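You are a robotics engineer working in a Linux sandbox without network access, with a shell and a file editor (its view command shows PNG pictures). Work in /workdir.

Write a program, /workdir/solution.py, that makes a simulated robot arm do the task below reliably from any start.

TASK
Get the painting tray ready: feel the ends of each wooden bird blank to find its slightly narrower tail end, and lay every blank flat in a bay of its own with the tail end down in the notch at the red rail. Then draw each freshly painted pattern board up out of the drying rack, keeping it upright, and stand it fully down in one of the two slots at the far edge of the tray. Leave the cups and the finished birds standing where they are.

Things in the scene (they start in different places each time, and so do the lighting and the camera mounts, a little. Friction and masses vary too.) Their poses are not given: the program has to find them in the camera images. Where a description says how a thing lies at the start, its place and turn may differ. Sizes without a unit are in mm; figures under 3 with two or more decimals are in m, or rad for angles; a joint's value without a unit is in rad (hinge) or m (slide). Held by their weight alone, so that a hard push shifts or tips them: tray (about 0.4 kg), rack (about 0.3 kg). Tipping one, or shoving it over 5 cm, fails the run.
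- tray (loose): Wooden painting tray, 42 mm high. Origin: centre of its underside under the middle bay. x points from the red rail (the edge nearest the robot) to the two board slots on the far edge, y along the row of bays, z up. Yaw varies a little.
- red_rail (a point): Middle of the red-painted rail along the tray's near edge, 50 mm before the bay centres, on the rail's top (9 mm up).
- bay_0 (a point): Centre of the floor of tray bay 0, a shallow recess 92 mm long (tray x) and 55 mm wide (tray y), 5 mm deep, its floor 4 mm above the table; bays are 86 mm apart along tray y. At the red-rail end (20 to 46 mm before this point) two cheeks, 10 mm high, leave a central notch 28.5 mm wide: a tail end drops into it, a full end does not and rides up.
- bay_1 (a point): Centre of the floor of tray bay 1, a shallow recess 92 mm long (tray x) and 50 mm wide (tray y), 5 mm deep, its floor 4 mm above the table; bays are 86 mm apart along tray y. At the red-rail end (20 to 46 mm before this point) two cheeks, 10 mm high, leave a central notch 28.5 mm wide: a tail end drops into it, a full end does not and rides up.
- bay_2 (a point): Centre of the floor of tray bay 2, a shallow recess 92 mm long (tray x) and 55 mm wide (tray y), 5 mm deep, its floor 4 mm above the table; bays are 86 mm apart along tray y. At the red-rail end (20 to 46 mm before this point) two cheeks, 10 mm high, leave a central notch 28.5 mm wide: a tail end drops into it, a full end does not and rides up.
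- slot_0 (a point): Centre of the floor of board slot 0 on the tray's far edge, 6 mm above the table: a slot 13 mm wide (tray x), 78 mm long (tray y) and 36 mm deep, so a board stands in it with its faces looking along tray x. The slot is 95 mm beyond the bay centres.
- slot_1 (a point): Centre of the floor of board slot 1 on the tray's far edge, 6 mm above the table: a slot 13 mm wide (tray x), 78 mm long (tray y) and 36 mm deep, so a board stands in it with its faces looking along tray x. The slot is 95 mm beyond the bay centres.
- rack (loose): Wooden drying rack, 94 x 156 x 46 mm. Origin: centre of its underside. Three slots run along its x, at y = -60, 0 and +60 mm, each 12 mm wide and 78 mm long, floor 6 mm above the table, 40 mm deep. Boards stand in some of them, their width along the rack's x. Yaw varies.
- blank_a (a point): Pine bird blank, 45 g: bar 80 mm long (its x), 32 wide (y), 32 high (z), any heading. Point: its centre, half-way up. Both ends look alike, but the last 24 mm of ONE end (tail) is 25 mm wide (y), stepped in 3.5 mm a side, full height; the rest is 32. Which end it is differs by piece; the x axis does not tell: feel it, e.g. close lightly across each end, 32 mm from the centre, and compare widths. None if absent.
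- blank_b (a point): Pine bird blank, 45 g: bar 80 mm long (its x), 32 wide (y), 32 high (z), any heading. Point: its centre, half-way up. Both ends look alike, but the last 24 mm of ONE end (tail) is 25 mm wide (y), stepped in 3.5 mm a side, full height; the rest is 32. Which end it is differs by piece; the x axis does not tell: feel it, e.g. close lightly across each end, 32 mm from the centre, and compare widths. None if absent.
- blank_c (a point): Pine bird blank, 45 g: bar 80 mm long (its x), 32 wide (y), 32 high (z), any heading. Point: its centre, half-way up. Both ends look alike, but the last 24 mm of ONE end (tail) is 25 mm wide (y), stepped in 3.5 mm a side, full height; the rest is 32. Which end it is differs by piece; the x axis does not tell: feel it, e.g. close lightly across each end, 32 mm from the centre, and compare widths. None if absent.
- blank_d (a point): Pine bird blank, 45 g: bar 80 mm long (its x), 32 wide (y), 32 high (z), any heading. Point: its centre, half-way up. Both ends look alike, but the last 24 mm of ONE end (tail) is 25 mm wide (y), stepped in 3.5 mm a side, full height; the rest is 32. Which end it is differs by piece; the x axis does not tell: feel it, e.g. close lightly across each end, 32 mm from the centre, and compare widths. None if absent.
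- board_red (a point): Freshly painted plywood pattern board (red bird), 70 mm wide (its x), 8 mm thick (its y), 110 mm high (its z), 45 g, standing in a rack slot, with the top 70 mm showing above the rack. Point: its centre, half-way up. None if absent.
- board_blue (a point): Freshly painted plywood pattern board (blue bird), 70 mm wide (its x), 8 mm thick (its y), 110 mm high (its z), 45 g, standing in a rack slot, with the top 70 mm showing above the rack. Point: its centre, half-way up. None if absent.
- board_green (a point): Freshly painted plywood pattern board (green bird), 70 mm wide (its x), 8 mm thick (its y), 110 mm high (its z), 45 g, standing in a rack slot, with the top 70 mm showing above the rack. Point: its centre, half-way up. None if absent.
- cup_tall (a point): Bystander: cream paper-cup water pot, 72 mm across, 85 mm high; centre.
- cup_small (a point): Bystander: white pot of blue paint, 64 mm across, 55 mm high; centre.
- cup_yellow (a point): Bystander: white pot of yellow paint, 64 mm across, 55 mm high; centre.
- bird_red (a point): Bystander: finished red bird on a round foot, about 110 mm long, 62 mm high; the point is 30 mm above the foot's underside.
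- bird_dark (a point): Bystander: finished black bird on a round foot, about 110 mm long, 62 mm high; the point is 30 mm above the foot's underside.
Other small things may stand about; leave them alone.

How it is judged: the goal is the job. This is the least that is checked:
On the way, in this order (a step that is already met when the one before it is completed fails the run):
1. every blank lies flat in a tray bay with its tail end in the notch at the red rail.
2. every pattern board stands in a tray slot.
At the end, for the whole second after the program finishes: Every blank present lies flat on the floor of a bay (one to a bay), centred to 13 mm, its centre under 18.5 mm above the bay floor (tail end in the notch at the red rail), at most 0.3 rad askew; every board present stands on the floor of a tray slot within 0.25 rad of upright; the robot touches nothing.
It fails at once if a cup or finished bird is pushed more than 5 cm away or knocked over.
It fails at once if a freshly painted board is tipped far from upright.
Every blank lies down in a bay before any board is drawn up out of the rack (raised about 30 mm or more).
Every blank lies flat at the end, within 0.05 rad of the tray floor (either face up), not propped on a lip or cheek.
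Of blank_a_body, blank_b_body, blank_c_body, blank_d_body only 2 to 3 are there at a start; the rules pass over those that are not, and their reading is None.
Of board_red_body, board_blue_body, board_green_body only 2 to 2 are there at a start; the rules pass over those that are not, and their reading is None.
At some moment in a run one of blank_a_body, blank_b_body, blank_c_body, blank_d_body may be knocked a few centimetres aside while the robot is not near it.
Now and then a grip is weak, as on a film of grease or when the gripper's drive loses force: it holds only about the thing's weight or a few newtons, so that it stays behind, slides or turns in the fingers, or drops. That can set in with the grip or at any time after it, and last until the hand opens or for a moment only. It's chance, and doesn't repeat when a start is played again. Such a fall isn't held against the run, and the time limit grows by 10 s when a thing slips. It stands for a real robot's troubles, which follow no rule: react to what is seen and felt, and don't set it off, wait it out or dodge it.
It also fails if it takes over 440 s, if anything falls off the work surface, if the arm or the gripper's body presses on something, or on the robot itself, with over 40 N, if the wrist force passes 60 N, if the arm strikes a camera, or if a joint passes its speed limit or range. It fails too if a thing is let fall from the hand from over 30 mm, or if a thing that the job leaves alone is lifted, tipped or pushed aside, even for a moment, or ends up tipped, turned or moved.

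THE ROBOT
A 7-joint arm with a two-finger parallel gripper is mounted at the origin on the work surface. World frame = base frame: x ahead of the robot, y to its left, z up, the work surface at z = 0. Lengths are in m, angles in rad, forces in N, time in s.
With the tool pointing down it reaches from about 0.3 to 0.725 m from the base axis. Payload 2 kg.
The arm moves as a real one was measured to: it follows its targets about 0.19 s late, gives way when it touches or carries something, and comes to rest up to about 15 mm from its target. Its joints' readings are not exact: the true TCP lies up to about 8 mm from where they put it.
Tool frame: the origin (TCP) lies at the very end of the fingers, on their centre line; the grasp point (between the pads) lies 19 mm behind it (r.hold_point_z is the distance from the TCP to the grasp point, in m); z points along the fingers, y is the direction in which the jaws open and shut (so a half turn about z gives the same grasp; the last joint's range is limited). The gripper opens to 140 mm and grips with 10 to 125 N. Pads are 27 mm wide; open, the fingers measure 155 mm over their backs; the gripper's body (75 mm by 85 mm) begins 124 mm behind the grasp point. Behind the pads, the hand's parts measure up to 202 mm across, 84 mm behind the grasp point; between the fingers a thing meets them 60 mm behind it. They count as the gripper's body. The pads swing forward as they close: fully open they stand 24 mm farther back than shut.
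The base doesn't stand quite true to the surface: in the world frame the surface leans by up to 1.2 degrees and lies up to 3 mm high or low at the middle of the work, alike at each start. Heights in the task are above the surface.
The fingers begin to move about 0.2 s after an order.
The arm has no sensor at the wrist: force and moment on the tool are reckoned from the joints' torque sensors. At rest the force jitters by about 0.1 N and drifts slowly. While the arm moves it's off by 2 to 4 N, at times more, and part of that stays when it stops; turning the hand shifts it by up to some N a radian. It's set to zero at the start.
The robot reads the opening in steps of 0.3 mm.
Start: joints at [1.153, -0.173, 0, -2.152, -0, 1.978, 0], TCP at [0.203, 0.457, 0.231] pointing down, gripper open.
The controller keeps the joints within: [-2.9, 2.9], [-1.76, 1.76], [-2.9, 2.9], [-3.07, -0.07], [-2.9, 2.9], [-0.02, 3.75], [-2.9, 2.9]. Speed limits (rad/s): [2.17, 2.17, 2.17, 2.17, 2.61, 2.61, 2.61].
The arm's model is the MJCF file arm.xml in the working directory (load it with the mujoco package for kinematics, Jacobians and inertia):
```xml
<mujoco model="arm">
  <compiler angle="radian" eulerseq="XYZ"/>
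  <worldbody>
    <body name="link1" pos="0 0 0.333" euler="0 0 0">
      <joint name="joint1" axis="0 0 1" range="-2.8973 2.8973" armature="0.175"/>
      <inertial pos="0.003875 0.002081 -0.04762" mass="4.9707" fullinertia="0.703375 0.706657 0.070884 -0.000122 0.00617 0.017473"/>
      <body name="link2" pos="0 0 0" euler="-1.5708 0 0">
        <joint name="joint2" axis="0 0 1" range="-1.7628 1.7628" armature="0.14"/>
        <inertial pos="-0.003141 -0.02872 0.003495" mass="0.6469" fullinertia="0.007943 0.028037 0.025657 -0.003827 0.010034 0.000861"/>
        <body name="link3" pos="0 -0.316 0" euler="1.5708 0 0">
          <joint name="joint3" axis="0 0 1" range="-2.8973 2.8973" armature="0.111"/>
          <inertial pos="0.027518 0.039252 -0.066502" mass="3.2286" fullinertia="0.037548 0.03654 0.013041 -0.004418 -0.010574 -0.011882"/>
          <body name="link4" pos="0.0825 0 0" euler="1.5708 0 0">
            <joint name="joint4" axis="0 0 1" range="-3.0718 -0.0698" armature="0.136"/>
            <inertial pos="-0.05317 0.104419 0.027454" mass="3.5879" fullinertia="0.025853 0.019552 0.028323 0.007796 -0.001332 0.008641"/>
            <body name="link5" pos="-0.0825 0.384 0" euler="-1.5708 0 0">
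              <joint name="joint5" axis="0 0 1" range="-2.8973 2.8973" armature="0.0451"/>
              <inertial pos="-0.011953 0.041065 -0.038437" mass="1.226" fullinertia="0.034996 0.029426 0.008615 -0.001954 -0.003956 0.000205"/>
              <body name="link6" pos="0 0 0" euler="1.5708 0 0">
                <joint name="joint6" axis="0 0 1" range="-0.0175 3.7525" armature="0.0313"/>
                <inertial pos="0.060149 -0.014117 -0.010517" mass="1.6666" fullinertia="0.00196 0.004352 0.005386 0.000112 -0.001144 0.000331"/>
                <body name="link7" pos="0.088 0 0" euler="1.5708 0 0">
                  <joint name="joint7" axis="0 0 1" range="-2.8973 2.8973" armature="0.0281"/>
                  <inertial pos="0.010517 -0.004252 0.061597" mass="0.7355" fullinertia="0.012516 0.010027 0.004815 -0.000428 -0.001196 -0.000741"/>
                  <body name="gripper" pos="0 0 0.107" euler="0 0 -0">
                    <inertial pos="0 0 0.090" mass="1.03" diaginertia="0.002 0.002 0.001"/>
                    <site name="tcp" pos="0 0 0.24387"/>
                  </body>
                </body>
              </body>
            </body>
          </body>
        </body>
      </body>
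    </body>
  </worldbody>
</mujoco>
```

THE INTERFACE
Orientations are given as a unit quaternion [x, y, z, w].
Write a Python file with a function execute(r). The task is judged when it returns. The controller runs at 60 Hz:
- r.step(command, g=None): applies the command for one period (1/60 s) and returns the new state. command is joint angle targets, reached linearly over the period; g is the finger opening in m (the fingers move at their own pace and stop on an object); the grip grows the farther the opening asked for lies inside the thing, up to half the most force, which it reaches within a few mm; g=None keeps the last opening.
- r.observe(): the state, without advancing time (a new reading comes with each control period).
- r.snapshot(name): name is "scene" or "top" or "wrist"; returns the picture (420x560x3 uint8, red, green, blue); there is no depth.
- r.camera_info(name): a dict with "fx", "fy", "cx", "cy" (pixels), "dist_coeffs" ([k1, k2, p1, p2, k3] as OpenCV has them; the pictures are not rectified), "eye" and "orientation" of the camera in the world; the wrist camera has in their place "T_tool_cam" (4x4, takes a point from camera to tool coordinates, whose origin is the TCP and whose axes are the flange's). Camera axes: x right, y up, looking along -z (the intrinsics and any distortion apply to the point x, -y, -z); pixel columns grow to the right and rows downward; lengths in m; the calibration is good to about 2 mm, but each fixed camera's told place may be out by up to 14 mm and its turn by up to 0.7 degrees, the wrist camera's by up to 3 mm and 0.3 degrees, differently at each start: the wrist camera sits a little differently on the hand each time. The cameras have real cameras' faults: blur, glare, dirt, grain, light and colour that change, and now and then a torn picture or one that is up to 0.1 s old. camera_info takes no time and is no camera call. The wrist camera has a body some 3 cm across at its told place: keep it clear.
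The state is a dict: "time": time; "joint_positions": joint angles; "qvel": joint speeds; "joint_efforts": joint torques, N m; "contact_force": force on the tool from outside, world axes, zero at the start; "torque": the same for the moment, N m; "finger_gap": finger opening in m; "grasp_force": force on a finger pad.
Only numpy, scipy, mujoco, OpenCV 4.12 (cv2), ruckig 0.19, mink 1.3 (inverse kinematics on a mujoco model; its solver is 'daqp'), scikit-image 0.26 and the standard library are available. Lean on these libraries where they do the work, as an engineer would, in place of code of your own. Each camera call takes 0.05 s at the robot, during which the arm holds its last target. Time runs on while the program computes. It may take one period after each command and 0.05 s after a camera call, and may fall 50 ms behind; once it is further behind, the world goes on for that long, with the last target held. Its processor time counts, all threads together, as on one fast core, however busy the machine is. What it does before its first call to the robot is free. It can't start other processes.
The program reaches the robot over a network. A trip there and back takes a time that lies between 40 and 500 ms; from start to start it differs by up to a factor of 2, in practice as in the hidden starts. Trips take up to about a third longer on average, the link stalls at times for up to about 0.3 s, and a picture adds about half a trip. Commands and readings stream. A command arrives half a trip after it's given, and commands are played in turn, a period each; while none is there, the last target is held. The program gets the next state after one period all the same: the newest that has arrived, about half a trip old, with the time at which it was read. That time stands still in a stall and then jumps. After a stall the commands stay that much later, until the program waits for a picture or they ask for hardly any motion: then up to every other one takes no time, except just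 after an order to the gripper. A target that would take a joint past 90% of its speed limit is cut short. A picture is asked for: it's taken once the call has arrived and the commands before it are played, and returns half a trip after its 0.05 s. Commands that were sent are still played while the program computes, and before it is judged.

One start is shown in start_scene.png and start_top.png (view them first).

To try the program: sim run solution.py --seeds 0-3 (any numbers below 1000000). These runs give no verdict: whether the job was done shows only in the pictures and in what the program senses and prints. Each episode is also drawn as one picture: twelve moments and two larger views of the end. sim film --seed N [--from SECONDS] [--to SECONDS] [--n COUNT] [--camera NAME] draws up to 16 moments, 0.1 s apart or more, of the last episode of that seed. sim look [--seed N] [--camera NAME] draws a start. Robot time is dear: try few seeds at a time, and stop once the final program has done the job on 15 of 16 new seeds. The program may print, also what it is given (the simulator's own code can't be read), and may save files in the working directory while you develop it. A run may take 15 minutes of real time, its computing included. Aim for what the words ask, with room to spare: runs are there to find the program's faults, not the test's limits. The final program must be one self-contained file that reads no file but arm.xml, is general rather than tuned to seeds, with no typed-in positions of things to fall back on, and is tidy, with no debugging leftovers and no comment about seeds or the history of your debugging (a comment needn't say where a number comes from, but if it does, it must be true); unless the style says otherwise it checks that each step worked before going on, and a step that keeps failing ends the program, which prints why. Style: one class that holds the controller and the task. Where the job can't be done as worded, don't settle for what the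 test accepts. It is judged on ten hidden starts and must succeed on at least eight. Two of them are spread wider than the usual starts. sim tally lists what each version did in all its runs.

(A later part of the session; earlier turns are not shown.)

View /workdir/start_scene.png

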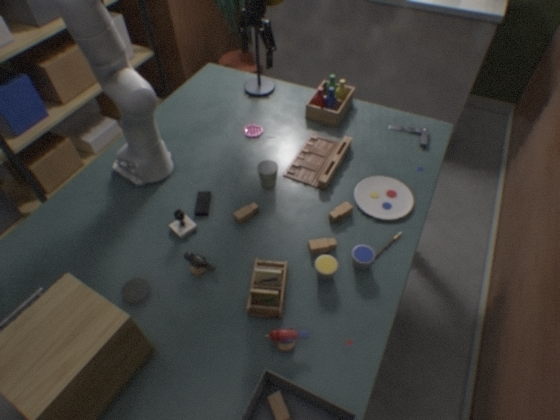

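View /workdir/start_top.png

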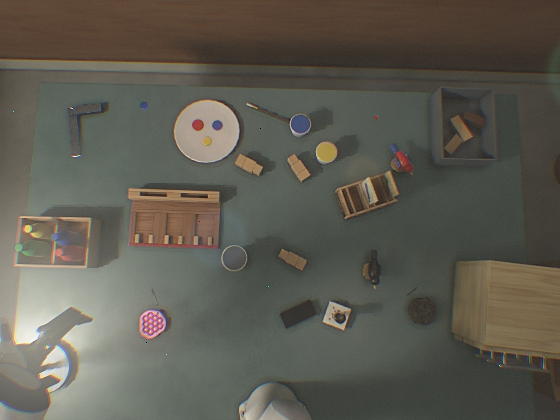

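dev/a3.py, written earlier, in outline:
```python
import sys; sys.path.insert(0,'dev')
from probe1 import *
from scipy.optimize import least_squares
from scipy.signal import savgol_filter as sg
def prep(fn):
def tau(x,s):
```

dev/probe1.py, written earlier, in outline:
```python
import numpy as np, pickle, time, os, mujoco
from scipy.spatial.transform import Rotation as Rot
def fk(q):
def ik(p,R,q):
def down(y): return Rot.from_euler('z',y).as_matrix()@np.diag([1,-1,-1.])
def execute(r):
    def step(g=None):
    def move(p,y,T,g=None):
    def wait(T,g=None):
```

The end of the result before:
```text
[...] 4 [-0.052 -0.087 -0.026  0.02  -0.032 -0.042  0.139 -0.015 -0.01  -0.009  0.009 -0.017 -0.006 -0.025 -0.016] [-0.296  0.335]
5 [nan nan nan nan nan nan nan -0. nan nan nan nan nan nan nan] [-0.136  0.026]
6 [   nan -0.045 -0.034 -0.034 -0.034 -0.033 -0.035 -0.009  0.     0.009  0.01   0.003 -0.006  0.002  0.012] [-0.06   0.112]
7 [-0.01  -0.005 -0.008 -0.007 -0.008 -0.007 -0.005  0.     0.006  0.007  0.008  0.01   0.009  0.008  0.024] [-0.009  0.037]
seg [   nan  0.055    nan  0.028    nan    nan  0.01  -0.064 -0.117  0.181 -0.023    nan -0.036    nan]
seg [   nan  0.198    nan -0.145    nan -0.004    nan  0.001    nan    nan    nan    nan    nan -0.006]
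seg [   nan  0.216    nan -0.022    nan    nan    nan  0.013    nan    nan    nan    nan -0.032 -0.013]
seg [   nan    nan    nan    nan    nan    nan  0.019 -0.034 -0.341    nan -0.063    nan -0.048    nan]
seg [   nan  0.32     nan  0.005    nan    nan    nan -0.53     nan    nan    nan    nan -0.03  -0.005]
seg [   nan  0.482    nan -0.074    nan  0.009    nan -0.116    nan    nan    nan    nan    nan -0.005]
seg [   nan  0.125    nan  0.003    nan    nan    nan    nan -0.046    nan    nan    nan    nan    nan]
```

```bash
cd /workdir; cat > dev/a4.py <<'E'
import sys; sys.path.insert(0,'dev')
from a3 import *
def res2(x,segs):
    out=[]
    for s in segs:
        xx=np.r_[x,Kq]; r=tau(xx,s)-x[12:19]*np.sign(s['v'])-x[19:26]
        K=Kq+np.einsum('nij,i->nj',s['J']**2,np.repeat(x[1:3],3))
        out.append((r/K)[(np.abs(s['v'])>0.01)]*1000)
    return np.concatenate(out)
if __name__=='__main__':
  for fn in sys.argv[1:]:
    segs=prep(fn)
    x0=np.r_[.35,400,15,37,2,Dq,np.ones(7)*.5,np.zeros(7)]
    o=least_squares(res2,x0,args=(segs,),loss='soft_l1',f_scale=.5,x_scale=np.abs(x0)+.1); x=np.r_[o.x,Kq]
    print(x[:5],'\nD',x[5:12],'\nf',x[12:19],'\nb',x[19:26],'\nK',x[26:],np.median(abs(o.fun)))
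    for j in range(7):
        T=np.concatenate([tau(x,s)[:,j] for s in segs]); V=np.concatenate([s['v'][:,j] for s in segs])
        bins=[-1,-.2,-.08,-.04,-.02,-.01,-.003,-.001,.001,.003,.01,.02,.04,.08,.2,1]
        print(j+1,np.array([np.median(T[(V>a)&(V<=b)]) if ((V>a)&(V<=b)).any() else np.nan for a,b in zip(bins[:-1],bins[1:])]),np.percentile(T[abs(V)<.001],[1,99]))
    for s in segs:
        T=tau(x,s); print('seg',np.array([[np.median(T[sg_*s['v'][:,j]>.01,j]) if (sg_*s['v'][:,j]>.01).any() else np.nan for sg_ in (1,-1)] for j in range(7)]).T.ravel())
E
python dev/a4.py data/p2.pkl data/p1.pkl
```

```text
[  0.437 384.676  13.951  38.429   2.101] 
D [ 4.689  6.633 13.629  5.356  4.855  2.093  0.983] 
f [0.781 1.185 0.43  0.85  0.843 0.789 0.363] 
b [-0.147 -0.033  0.157 -0.456  0.096 -0.183  0.015] 
K [40. 30. 50. 25. 35. 25. 10.] 0.9403947307285672
1 [-0.696 -0.684 -1.167 -0.803 -1.175 -0.659 -0.596  0.009  0.989  1.011  1.074  0.348  0.385  0.408    nan] [-1.076  1.106]
2 [   nan -1.192 -1.209 -1.213 -1.172 -1.141 -1.093  0.159  1.11   1.139  1.135  1.165  1.231  1.222  1.092] [-1.151  1.158]
3 [   nan -0.038 -0.176 -0.606 -0.254 -0.6   -0.611  0.075  0.34   0.301  0.278  0.214  0.684  0.84     nan] [-0.875  0.978]
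4 [-0.675 -1.32  -1.284 -1.3   -1.259 -1.26  -1.258 -0.364  0.321  0.332  0.353  0.379  0.409  0.365  0.423] [-1.422  0.383]
5 [   nan -0.745 -0.761 -0.776 -0.786 -0.746 -0.673  0.03   0.884  0.916  0.917  0.88   0.997  0.855    nan] [-0.722  0.959]
6 [   nan -0.984 -0.976 -0.95  -0.955 -0.936 -0.935 -0.273  0.623  0.611  0.623  0.626  0.606  0.6    0.572] [-0.974  0.627]
7 [-0.369 -0.407 -0.342 -0.33  -0.325 -0.311 -0.309  0.003  0.352  0.358  0.355  0.357  0.375  0.416  0.382] [-0.314  0.36 ]
seg [   nan  1.017    nan  0.386    nan    nan  0.405 -0.946 -0.995 -0.026    nan    nan -0.961    nan]
seg [ 1.419  1.047  0.817  0.427  1.07   0.641  0.388 -0.774 -1.298 -0.119 -1.34  -0.716 -0.971 -0.388]
seg [   nan  1.197    nan  0.214    nan  0.592    nan -0.72     nan -0.419    nan    nan -0.947 -0.302]
seg [   nan    nan    nan  0.256    nan    nan  0.345 -0.446 -0.911    nan    nan    nan -0.972    nan]
seg [   nan  1.187    nan  0.38     nan    nan    nan -0.508    nan    nan    nan    nan -1.015 -0.371]
seg [ 0.338  1.224  0.196  0.406  0.847  0.599  0.363 -1.244 -1.163 -0.636 -1.285 -0.772 -0.97  -0.33 ]
[  0.412 767.07  153.834  50.364  17.574] 
D [ 21.518  13.777 157.298   3.205   3.     -3.16    2.113] 
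f [-4.115  1.602  1.72   1.768  0.5    3.241  2.334] 
b [-4.577  1.756 -0.034 -1.841  0.    -0.595  0.248] 
K [40. 30. 50. 25. 35. 25. 10.] 2.279020874348458
1 [-0.313 -1.395  0.881 -0.052  0.092  0.448  0.499  0.152  0.023 -0.027    nan    nan    nan    nan    nan] [-2.492  1.782]
2 [ 0.205 -0.039  0.397 -0.069 -0.147 -0.503 -0.583  1.479  1.947  1.836  2.091  3.717  3.841  3.557  3.989] [-0.932  4.418]
3 [   nan    nan    nan    nan -1.754 -1.704 -4.552 -0.226  1.016  0.478    nan    nan    nan    nan    nan] [-19.677   2.989]
4 [-3.768 -3.6   -3.493 -3.484 -3.358 -3.598 -3.477 -1.296 -0.066 -0.054  0.439  0.004 -2.315 -1.042  0.848] [-3.645  1.318]
5 [   nan    nan    nan    nan    nan    nan    nan -0.036    nan    nan    nan    nan    nan    nan    nan] [-3.973  2.041]
6 [   nan -3.848 -3.801 -3.95  -3.793 -3.815 -3.799 -0.802  2.074  2.335  2.46   2.53   2.712  2.747  2.627] [-3.909  1.724]
7 [-2.42  -2.065 -2.091 -2.099 -2.025 -2.117 -2.074 -0.061  2.297  2.298  2.367  2.314  2.389  2.384  2.817] [-2.194  2.405]
seg [   nan  3.87     nan -2.378    nan    nan  2.287  0.771  0.418 -1.754 -3.691    nan -4.036    nan]
seg [   nan  0.206    nan  1.444    nan  2.646    nan  2.28     nan    nan    nan    nan    nan -2.15 ]
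seg [   nan  3.896    nan -1.981    nan    nan    nan  2.39     nan    nan    nan    nan -3.997 -1.494]
seg [   nan    nan    nan    nan    nan    nan  3.061 -1.871  0.135    nan -3.591    nan -3.759    nan]
seg [   nan  5.437    nan  0.494    nan    nan    nan -7.617    nan    nan    nan    nan -3.915 -2.508]
seg [   nan  8.595    nan -0.638    nan  2.724    nan -3.33     nan    nan    nan    nan    nan -2.023]
seg [   nan  1.972    nan  0.338    nan    nan    nan    nan -0.77     nan    nan    nan    nan    nan]
```

```bash
cd /workdir; cat > dev/a5.py <<'E'
import sys; sys.path.insert(0,'dev')
from a3 import *
for fn in sys.argv[1:]:
    segs=prep(fn)
    best=None
    for dl in np.arange(.3,.55,.005):
        x=np.r_[dl,400,15,37,2,Dq,np.zeros(14),Kq]; tot=0; rows=[]
        for j in range(7):
            T=np.concatenate([tau(x,s)[:,j] for s in segs]); V=np.concatenate([s['v'][:,j] for s in segs]); Q=np.concatenate([s['q'] for s in segs]); G=np.concatenate([s['G'] for s in segs])
            k=(abs(V)>.01)
            if k.sum()<50: continue
            A=np.c_[np.sign(V),V*0+1,V,Q[:,0],abs(G[:,j])*np.sign(V)*(j in(1,3))][k]; w=np.ones(k.sum())
            for _ in range(6):
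                c=np.linalg.lstsq(A*w[:,None],T[k]*w,rcond=None)[0]; r=T[k]-A@c; w=1/np.sqrt(np.maximum(abs(r),.03))
            tot+=np.median(abs(r)); rows.append(np.r_[j+1,c,np.median(abs(r))])
        if best is None or tot<best[0]: best=(tot,dl,np.array(rows))
    print(*best,sep='\n')
    x[0]=best[1]
    for s in segs:
        T=tau(x,s); print('seg',np.array([[np.median(T[sg_*s['v'][:,j]>.01,j]) if (sg_*s['v'][:,j]>.01).any() else np.nan for sg_ in (1,-1)] for j in range(7)]).T.ravel(),'end',T[-3])
    if 'p2' in fn:
        s=segs[1]; T=tau(x,s)
        for k in range(0,len(T),25): print(k,T[k],s['v'][k],s['q'][k][[0,2]])
E
python dev/a5.py data/p2.pkl data/p1.pkl
```

```text
0.2915519966351725
0.4500000000000001
[[ 1.     0.76  -0.009  0.991  0.831  0.     0.057]
 [ 2.     0.945 -0.042  0.948 -0.15   0.005  0.05 ]
 [ 3.     0.508  0.069  6.341  0.637  0.     0.084]
 [ 4.    -2.071 -0.476  0.021 -0.032  0.122  0.036]
 [ 5.     0.88   0.123  1.01   0.161  0.     0.024]
 [ 6.     0.808 -0.183 -0.244  0.024  0.     0.015]
 [ 7.     0.379  0.019 -0.066 -0.004  0.     0.027]]
seg [   nan  1.092    nan  0.369    nan    nan  0.404 -0.833 -1.021  0.105    nan    nan -0.977    nan] end [-0.091  0.824  0.91   0.335  0.133 -0.956  0.373]
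seg [ 1.42   1.089  1.221  0.419  1.206  0.643  0.396 -0.774 -1.328 -0.6   -1.358 -0.798 -0.985 -0.394] end [ 0.895  0.52   0.168 -1.093  0.041  0.629  0.31 ]
seg [   nan  1.269    nan  0.152    nan  0.6      nan -0.639    nan -0.544    nan    nan -0.963 -0.215] end [-0.243  1.151 -0.087  0.236 -0.198 -0.956 -0.327]
seg [   nan    nan    nan  0.208    nan    nan  0.332 -0.195 -0.784    nan    nan    nan -0.986    nan] end [-0.465  0.171  0.275  0.241  0.012 -0.991  0.372]
seg [   nan  1.255    nan  0.381    nan    nan    nan -0.364    nan    nan    nan    nan -1.019 -0.328] end [-0.548  1.128  0.295  0.367 -0.125 -0.989 -0.325]
seg [ 0.327  1.252  0.344  0.398  0.965  0.585  0.382 -1.261 -1.18  -0.909 -1.299 -0.902 -0.976 -0.336] end [-0.164  0.991 -0.661 -1.248  0.1    0.63   0.368]
0 [-0.08   0.824  0.92   0.337  0.132 -0.955  0.372] [ 0.  0. -0.  0.  0. -0.  0.] [ 0.457 -0.013]
25 [-0.074  0.806  0.924  0.345  0.133 -0.954  0.368] [ 0.    -0.    -0.     0.     0.     0.     0.001] [ 0.457 -0.013]
50 [-0.29   0.815 -0.108 -0.505  0.869 -0.925  0.33 ] [-0.013  0.023 -0.021  0.     0.    -0.005  0.053] [ 0.452 -0.014]
75 [ 0.251  0.921 -0.05  -1.309  0.596 -0.946  0.389] [-0.     0.019 -0.    -0.022 -0.    -0.014  0.088] [ 0.451 -0.021]
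100 [ 1.086  0.922  1.02  -1.3   -0.745 -0.938  0.392] [ 0.02   0.016  0.044 -0.012 -0.035 -0.03   0.086] [ 0.455 -0.017]
125 [ 0.993  0.824  1.013 -0.527 -0.748 -0.917  0.36 ] [ 0.004  0.008  0.088 -0.    -0.081 -0.001  0.017] [0.462 0.014]
150 [ 0.509  0.565  1.036  0.345 -0.692 -0.723 -0.237] [-0.     0.     0.036  0.032 -0.012 -0.     0.001] [0.462 0.039]
175 [-0.402  0.668  0.447  0.347  0.052 -0.474 -0.351] [-0.011 -0.     0.     0.018  0.     0.    -0.065] [0.461 0.044]
200 [-0.391  0.267 -0.251  0.194  1.1   -0.108 -0.351] [-0.024 -0.    -0.036 -0.     0.045 -0.    -0.067] [0.448 0.041]
225 [-0.362 -0.318 -0.277 -0.656  1.099 -0.045 -0.341] [-0.006  0.    -0.053 -0.     0.052  0.    -0.036] [0.443 0.02 ]
250 [-0.266 -1.221 -0.264 -1.322  1.051 -0.175 -0.264] [-0.    -0.007 -0.021 -0.011  0.003 -0.     0.   ] [0.442 0.003]
275 [ 0.686 -1.25   0.749 -1.323  0.287 -0.316  0.036] [-0.    -0.052  0.    -0.028 -0.     0.    -0.   ] [0.442 0.001]
300 [ 1.02  -1.268  1.041 -1.002 -0.745 -0.438  0.382] [-0.    -0.045  0.064 -0.    -0.069  0.     0.052] [0.442 0.014]
325 [ 1.058 -1.269  1.048  0.367 -0.757 -0.188  0.382] [ 0.002 -0.049  0.064  0.004 -0.088  0.     0.065] [0.443 0.042]
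350 [ 0.968 -0.843  1.028  0.41  -0.712 -0.163  0.371] [-0.     0.     0.028  0.071 -0.043 -0.     0.023] [0.444 0.063]
375 [ 0.034  0.664 -0.033  0.408 -0.5   -0.095  0.267] [ 0.    -0.    -0.001  0.042 -0.     0.    -0.   ] [0.444 0.066]
400 [-0.247  1.16  -0.595  0.314  0.885 -0.014 -0.316] [ 0.     0.06  -0.057  0.039 -0.001  0.    -0.   ] [0.444 0.052]
425 [-0.154  1.342 -0.643  0.096  1.284 -0.072 -0.402] [ 0.     0.073 -0.09   0.003  0.118  0.    -0.131] [0.444 0.02 ]
450 [ 0.299  1.433 -0.487 -0.949  1.248 -0.457 -0.418] [-0.     0.086 -0.065 -0.     0.113  0.    -0.146] [ 0.444 -0.014]
475 [ 0.947  1.316 -0.234 -1.596  1.147 -0.784 -0.415] [ 0.     0.055 -0.016 -0.037  0.066 -0.    -0.124] [ 0.444 -0.031]
500 [ 1.269  1.079  0.472 -1.443  1.019 -0.756 -0.392] [ 0.028  0.01   0.    -0.038  0.004 -0.    -0.074] [ 0.448 -0.032]
525 [ 1.205 -0.47   1.213 -0.61   0.17  -0.402 -0.346] [ 0.003  0.     0.041 -0.     0.     0.    -0.019] [ 0.459 -0.028]
550 [ 0.526 -1.641  1.051  0.657 -0.81   0.236  0.04 ] [ 0.    -0.059  0.024  0.029 -0.043  0.    -0.   ] [ 0.459 -0.012]
575 [-0.638 -1.785  0.476  0.77  -0.784  0.47   0.474] [-0.01  -0.072  0.     0.058 -0.048  0.     0.098] [ 0.458 -0.009]
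600 [-0.801 -1.783 -0.632  0.733 -0.633  0.46   0.505] [-0.055 -0.073 -0.008  0.052 -0.     0.     0.121] [ 0.441 -0.01 ]
625 [-0.75  -1.597 -0.724  0.55   0.533  0.121  0.5  ] [-0.016 -0.06  -0.066  0.015 -0.     0.     0.115] [ 0.428 -0.029]
650 [-0.513 -1.269 -0.552 -0.468  1.256 -0.619  0.448] [-0.    -0.017 -0.058  0.     0.094 -0.     0.06 ] [ 0.426 -0.057]
675 [ 0.593 -0.531  0.006 -1.553  1.252 -1.045  0.376] [-0.     0.    -0.001 -0.057  0.096 -0.029  0.004] [ 0.426 -0.07 ]
700 [ 1.496  0.526  1.39  -1.688  1.141 -1.053 -0.018] [ 0.06   0.     0.023 -0.107  0.043 -0.002 -0.   ] [ 0.438 -0.069]
725 [ 1.557  1.28   1.558 -1.669  0.732 -0.7   -0.412] [ 0.045  0.032  0.081 -0.083 -0.     0.    -0.04 ] [ 0.459 -0.043]
750 [ 1.461  1.247  1.512 -1.514 -0.805  0.024 -0.413] [ 0.024  0.057  0.083 -0.031 -0.008 -0.    -0.073] [ 0.474 -0.008]
775 [ 1.161  1.138  1.21  -1.165 -0.937  0.66  -0.361] [ 0.001  0.047  0.057 -0.    -0.117  0.026 -0.022] [0.479 0.022]
800 [-0.433  0.979  0.157 -0.125 -0.91   0.657 -0.063] [-0.001  0.019  0.    -0.    -0.108  0.038  0.   ] [0.479 0.032]
825 [-0.885  0.895 -0.671  0.446 -0.803  0.495  0.469] [-0.064  0.01  -0.035  0.038 -0.054  0.     0.045] [0.462 0.028]
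850 [-0.927  0.796 -0.743  0.403 -0.635 -0.253  0.503] [-0.057  0.    -0.05   0.024  0.    -0.     0.113] [0.436 0.009]
875 [-0.694  0.13  -0.5    0.328  0.369 -1.01   0.491] [-0.039  0.    -0.024  0.005 -0.    -0.033  0.133] [ 0.416 -0.008]
900 [ 0.142 -0.56   0.601 -0.147  1.204 -0.985  0.421] [ 0.     0.    -0.    -0.     0.059 -0.05   0.087] [ 0.407 -0.011]
925 [ 1.467 -0.614  1.485 -1.421  1.158 -0.939  0.342] [ 0.006  0.     0.084 -0.004  0.04  -0.017  0.036] [0.408 0.005]
950 [ 1.718 -1.248  1.627 -1.341  0.835 -0.26   0.109] [ 0.063 -0.004  0.078 -0.027 -0.     0.    -0.   ] [0.425 0.038]
975 [ 1.66  -1.269  1.481 -1.231 -0.69   0.752 -0.477] [ 0.07  -0.012  0.05  -0.006 -0.     0.02  -0.083] [0.454 0.066]
1000 [ 1.388 -1.316  1.099 -0.652 -0.916  0.73  -0.475] [ 0.052 -0.009  0.001  0.    -0.105  0.073 -0.137] [0.48  0.077]
1025 [ 0.739 -1.35  -0.529  0.624 -0.912  0.69  -0.437] [ 0.    -0.018 -0.026  0.019 -0.1    0.028 -0.135] [0.488 0.076]
1050 [-0.263 -0.959 -0.839  0.565 -0.813  0.15  -0.38 ] [ 0.     0.    -0.111  0.065 -0.047  0.    -0.115] [0.488 0.043]
1075 [-1.033 -0.698 -0.88   0.484 -0.455 -1.017 -0.317] [-0.064  0.    -0.083  0.047 -0.    -0.007 -0.062] [ 0.479 -0.001]
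1100 [-0.972 -0.876 -0.675  0.4    1.124 -1.02  -0.202] [-0.078  0.    -0.034  0.042  0.005 -0.08   0.   ] [ 0.447 -0.026]
1125 [-0.697 -1.281 -0.153  0.32   1.294 -0.981  0.15 ] [-0.061 -0.005 -0.     0.004  0.119 -0.034 -0.   ] [ 0.416 -0.031]
1150 [ 0.208 -0.963  1.373 -0.889  1.262 -0.721  0.431] [ 0.    -0.     0.041 -0.     0.101  0.     0.077] [ 0.404 -0.03 ]
1175 [ 1.427 -0.698  1.282 -1.343  1.094  0.307  0.386] [ 0.03   0.     0.045 -0.024  0.018  0.     0.06 ] [ 0.406 -0.   ]
1200 [ 1.283 -0.24   0.914 -1.348  0.609  0.627  0.361] [ 0.047 -0.     0.    -0.025 -0.     0.028  0.012] [0.428 0.006]
1225 [ 1.028  0.693  0.284 -1.405  0.073  0.383  0.316] [ 0.004  0.    -0.    -0.024  0.    -0.    -0.   ] [0.438 0.006]
1250 [ 0.871  0.656  0.148 -1.254  0.041  0.361  0.316] [-0.  0. -0.  0.  0. -0.  0.] [0.438 0.006]
1275 [ 0.871  0.638  0.147 -1.232  0.041  0.365  0.316] [-0. -0.  0. -0. -0.  0. -0.] [0.438 0.006]
1300 [ 0.869  0.418  0.146 -0.929  0.052  0.586  0.316] [-0.    -0.     0.    -0.025 -0.     0.007 -0.   ] [0.438 0.006]
1325 [ 0.879 -0.048  0.156 -0.528  0.057  0.504  0.314] [-0.     0.085 -0.    -0.245  0.     0.334 -0.   ] [0.438 0.006]
1350 [ 0.891  0.772  0.161 -1.176  0.026  0.611  0.31 ] [ 0.     0.139  0.    -0.184  0.     0.296  0.   ] [0.438 0.006]
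1375 [ 0.891  1.045  0.159 -1.355  0.029  0.626  0.309] [-0.     0.029  0.    -0.024 -0.     0.046 -0.   ] [0.438 0.006]
1400 [ 0.892  0.518  0.162 -1.096  0.039  0.628  0.309] [0. 0. 0. 0. 0. 0. 0.] [0.438 0.006]
0.8538383930122792
0.3950000000000001
[[ 1.     0.799 -0.799  6.987  2.971  0.     0.435]
 [ 2.     0.452  0.167  3.864 -0.469  0.014  0.256]
 [ 4.    -3.324 -0.501  1.766  0.004  0.171  0.049]
 [ 6.     0.773 -0.167  0.464 -0.062  0.     0.037]
 [ 7.     0.378  0.016  0.416  0.087  0.     0.077]]
seg [   nan  0.866    nan  0.406    nan    nan  0.501 -1.008 -1.111 -0.128 -1.356    nan -0.952    nan] end [-0.201  0.739  0.687  0.346  0.093 -0.938  0.373]
seg [   nan  1.067    nan  0.235    nan  0.622    nan -0.412    nan    nan    nan    nan    nan -0.342] end [-0.158  0.731  0.801  0.179 -0.095  0.498 -0.329]
seg [   nan  1.306    nan  0.305    nan    nan    nan -0.385    nan    nan    nan    nan -0.968 -0.579] end [-0.213  1.123  0.754  0.255 -0.073 -0.955 -0.327]
seg [   nan    nan    nan    nan    nan    nan  0.757 -1.528 -1.847    nan -1.516    nan -1.032    nan] end [-0.492 -1.107  0.464 -1.208  0.082 -0.987  0.372]
seg [   nan  2.686    nan  2.231    nan    nan    nan -8.952    nan    nan    nan    nan -0.938 -0.951] end [-0.711  0.81   0.309  0.335 -0.092 -0.992 -0.324]
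seg [   nan  5.156    nan -0.472    nan  0.899    nan -3.537    nan    nan    nan    nan    nan -0.461] end [-0.942  0.996  0.135  0.305 -0.084  0.452 -0.326]
seg [   nan  1.295    nan  0.285    nan    nan    nan    nan -0.995    nan    nan    nan    nan    nan] end [ 0.145 -1.04   0.177  0.331  0.086 -0.766  0.235]
```

```bash
cd /workdir; cat > dev/a6.py <<'E'
import sys; sys.path.insert(0,'dev')
from probe1 import *
import cv2
from scipy.optimize import least_squares
np.set_printoptions(precision=4,suppress=True,linewidth=200)
log,pics,info=pickle.load(open('data/p1.pkl','rb'))
W=[p for p in pics if p[0]=='wrist']; I=info['wrist']
K=np.array([[I['fx'],0,I['cx']],[0,I['fy'],I['cy']],[0,0,1]]); D=I['dist_coeffs']
def ortho(im,rv,tv,z,xr,yr,k=5):
    X,Y=np.meshgrid(np.arange(xr[0],xr[1],1/k),np.arange(yr[0],yr[1],1/k),indexing='ij')
    uv=cv2.projectPoints(np.stack([X,Y,X*0+z],-1).reshape(-1,3),rv,tv,K,D)[0].reshape(*X.shape,2).astype('f4')
    o=cv2.remap(im[...,::-1].copy(),uv[...,0],uv[...,1],cv2.INTER_CUBIC)
    for x in range(xr[0],xr[1],10): cv2.line(o,(0,(x-xr[0])*k),(12,(x-xr[0])*k),(0,0,0)); cv2.putText(o,str(x),(14,(x-xr[0])*k+4),0,.4,(0,0,0))
    for y in range(yr[0],yr[1],10): cv2.line(o,((y-yr[0])*k,0),((y-yr[0])*k,12),(0,0,0)); cv2.putText(o,str(y),((y-yr[0])*k-10,24),0,.35,(0,0,0))
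    return o
# rough picks in the 3x zoom of wrist picture 7
P=np.array([[-20,-113.5,14],[-20,-100.25,14],[-20,-71.75,14],[-20,-58.5,14],[-20,14.25,14],[-20,25,14],[-20,100.25,14],[-20,113.5,14],[46,-113.5,9],[46,-58.5,9],[46,25,9],[46,113.5,9],[46,58.5,9],[-46,-113.5,14],[-46,113.5,14]])
U=np.array([[162,326],[206,331],[286,341],[324,345],[551,372],[585,376],[812,405],[852,409],[155,524],[304,540],[556,570],[821,601],[664,583],[166,246],[863,328]])
U=(U+.5)/3-.5+[100,20]
p,R=fk(W[7][2]['joint_positions']); T=np.eye(4);T[:3,:3]=R;T[:3,3]=p; C=T@I['T_tool_cam']@np.diag([1,-1,-1,1])
def rt(x):
    M=np.eye(4); M[:3,:3]=Rot.from_euler('z',x[3]).as_matrix(); M[:3,3]=x[:3]/1000; A=np.linalg.inv(C)@M
    return cv2.Rodrigues(A[:3,:3])[0],A[:3,3]*1000
o=least_squares(lambda x:(cv2.projectPoints(P,*rt(x),K,D)[0][:,0]-U).ravel(),[500,260,0,0]); print(o.x,o.fun)
a=ortho(W[7][1],*rt(o.x),9,(-70,70),(-150,150)); b=ortho(W[7][1],*rt(o.x),42,(60,130),(-150,150))
cv2.imwrite('m.png',np.vstack([a,b]))
log,pics,info=pickle.load(open('data/p2.pkl','rb'))
W=[p for p in pics if p[0]=='wrist']
z=lambda im,x0,y0,x1,y1,k:cv2.resize(im[y0:y1,x0:x1,::-1],None,fx=k,fy=k,interpolation=cv2.INTER_CUBIC)
cv2.imwrite('m2.png',np.hstack([z(W[8][1],220,20,370,220,5),z(W[7][1],260,30,440,230,5)]))
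E
python dev/a6.py
```

View /workdir/m.png

View /workdir/m2.png

```bash
cd /workdir; for s in $(seq 6 29); do sim look --seed $s --camera top; done >/dev/null; ls pics | wc -l; python -c "
import cv2,numpy as np,glob
F=sorted(glob.glob('pics/look_*.png'),key=lambda f:int(f[10:-4]))[8:]
print(F)
I=[cv2.imread(f)[80:350,100:480] for f in F]
cv2.imwrite('m3.png',np.vstack([np.hstack(I[k:k+5]+[I[0]*0]*(5-len(I[k:k+5]))) for k in range(0,24,5)]))
"
```

View /workdir/m3.png

```text
[450.1875 270.591    5.1227  -0.1329] [-1.1724  0.1916 -2.2889  0.0942  0.2257  0.1491  1.1425  0.4005  0.0923  0.2529 -0.2428  0.2497  0.4335 -0.0039  0.3861  0.3276  0.9061 -0.4199  4.3462  0.4525  1.1572 -0.1036 -2.4725 -0.5362
 -2.5828 -0.6664 -1.5426 -0.8917  1.6642  0.4063]
```

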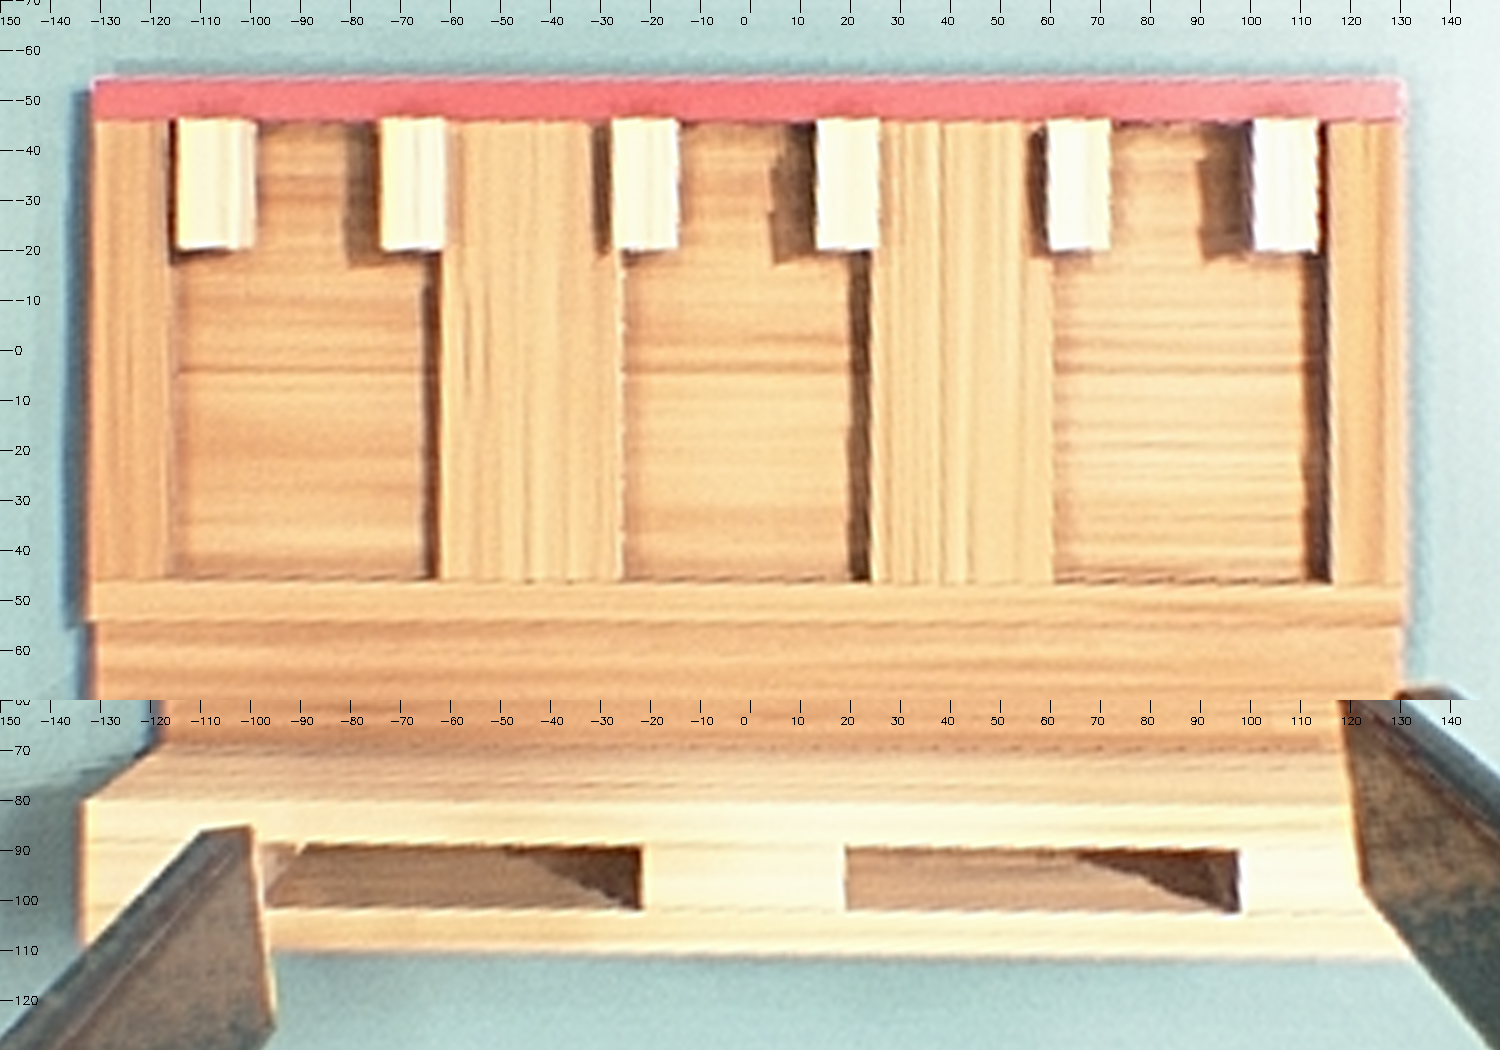

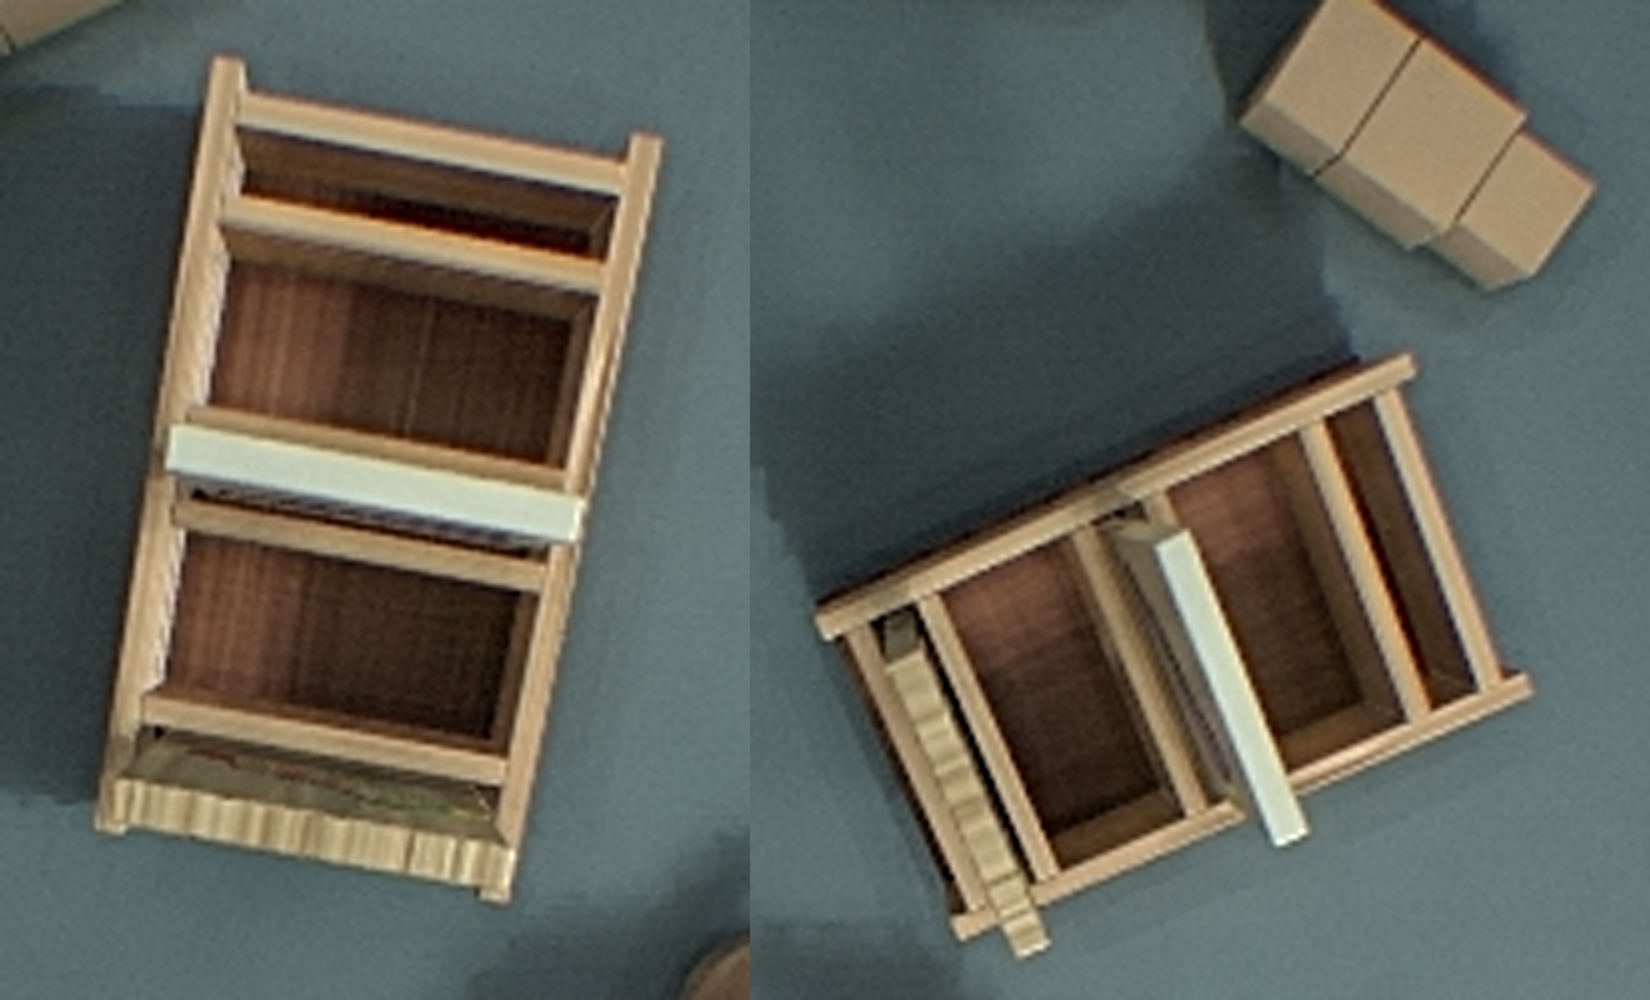

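```text
34
['pics/look_9.png', 'pics/look_10.png', 'pics/look_11.png', 'pics/look_12.png', 'pics/look_13.png', 'pics/look_14.png', 'pics/look_15.png', 'pics/look_16.png', 'pics/look_17.png', 'pics/look_18.png', 'pics/look_19.png', 'pics/look_20.png', 'pics/look_21.png', 'pics/look_22.png', 'pics/look_23.png', 'pics/look_24.png', 'pics/look_25.png', 'pics/look_26.png', 'pics/look_27.png', 'pics/look_28.png', 'pics/look_29.png', 'pics/look_30.png', 'pics/look_31.png', 'pics/look_32.png']
```

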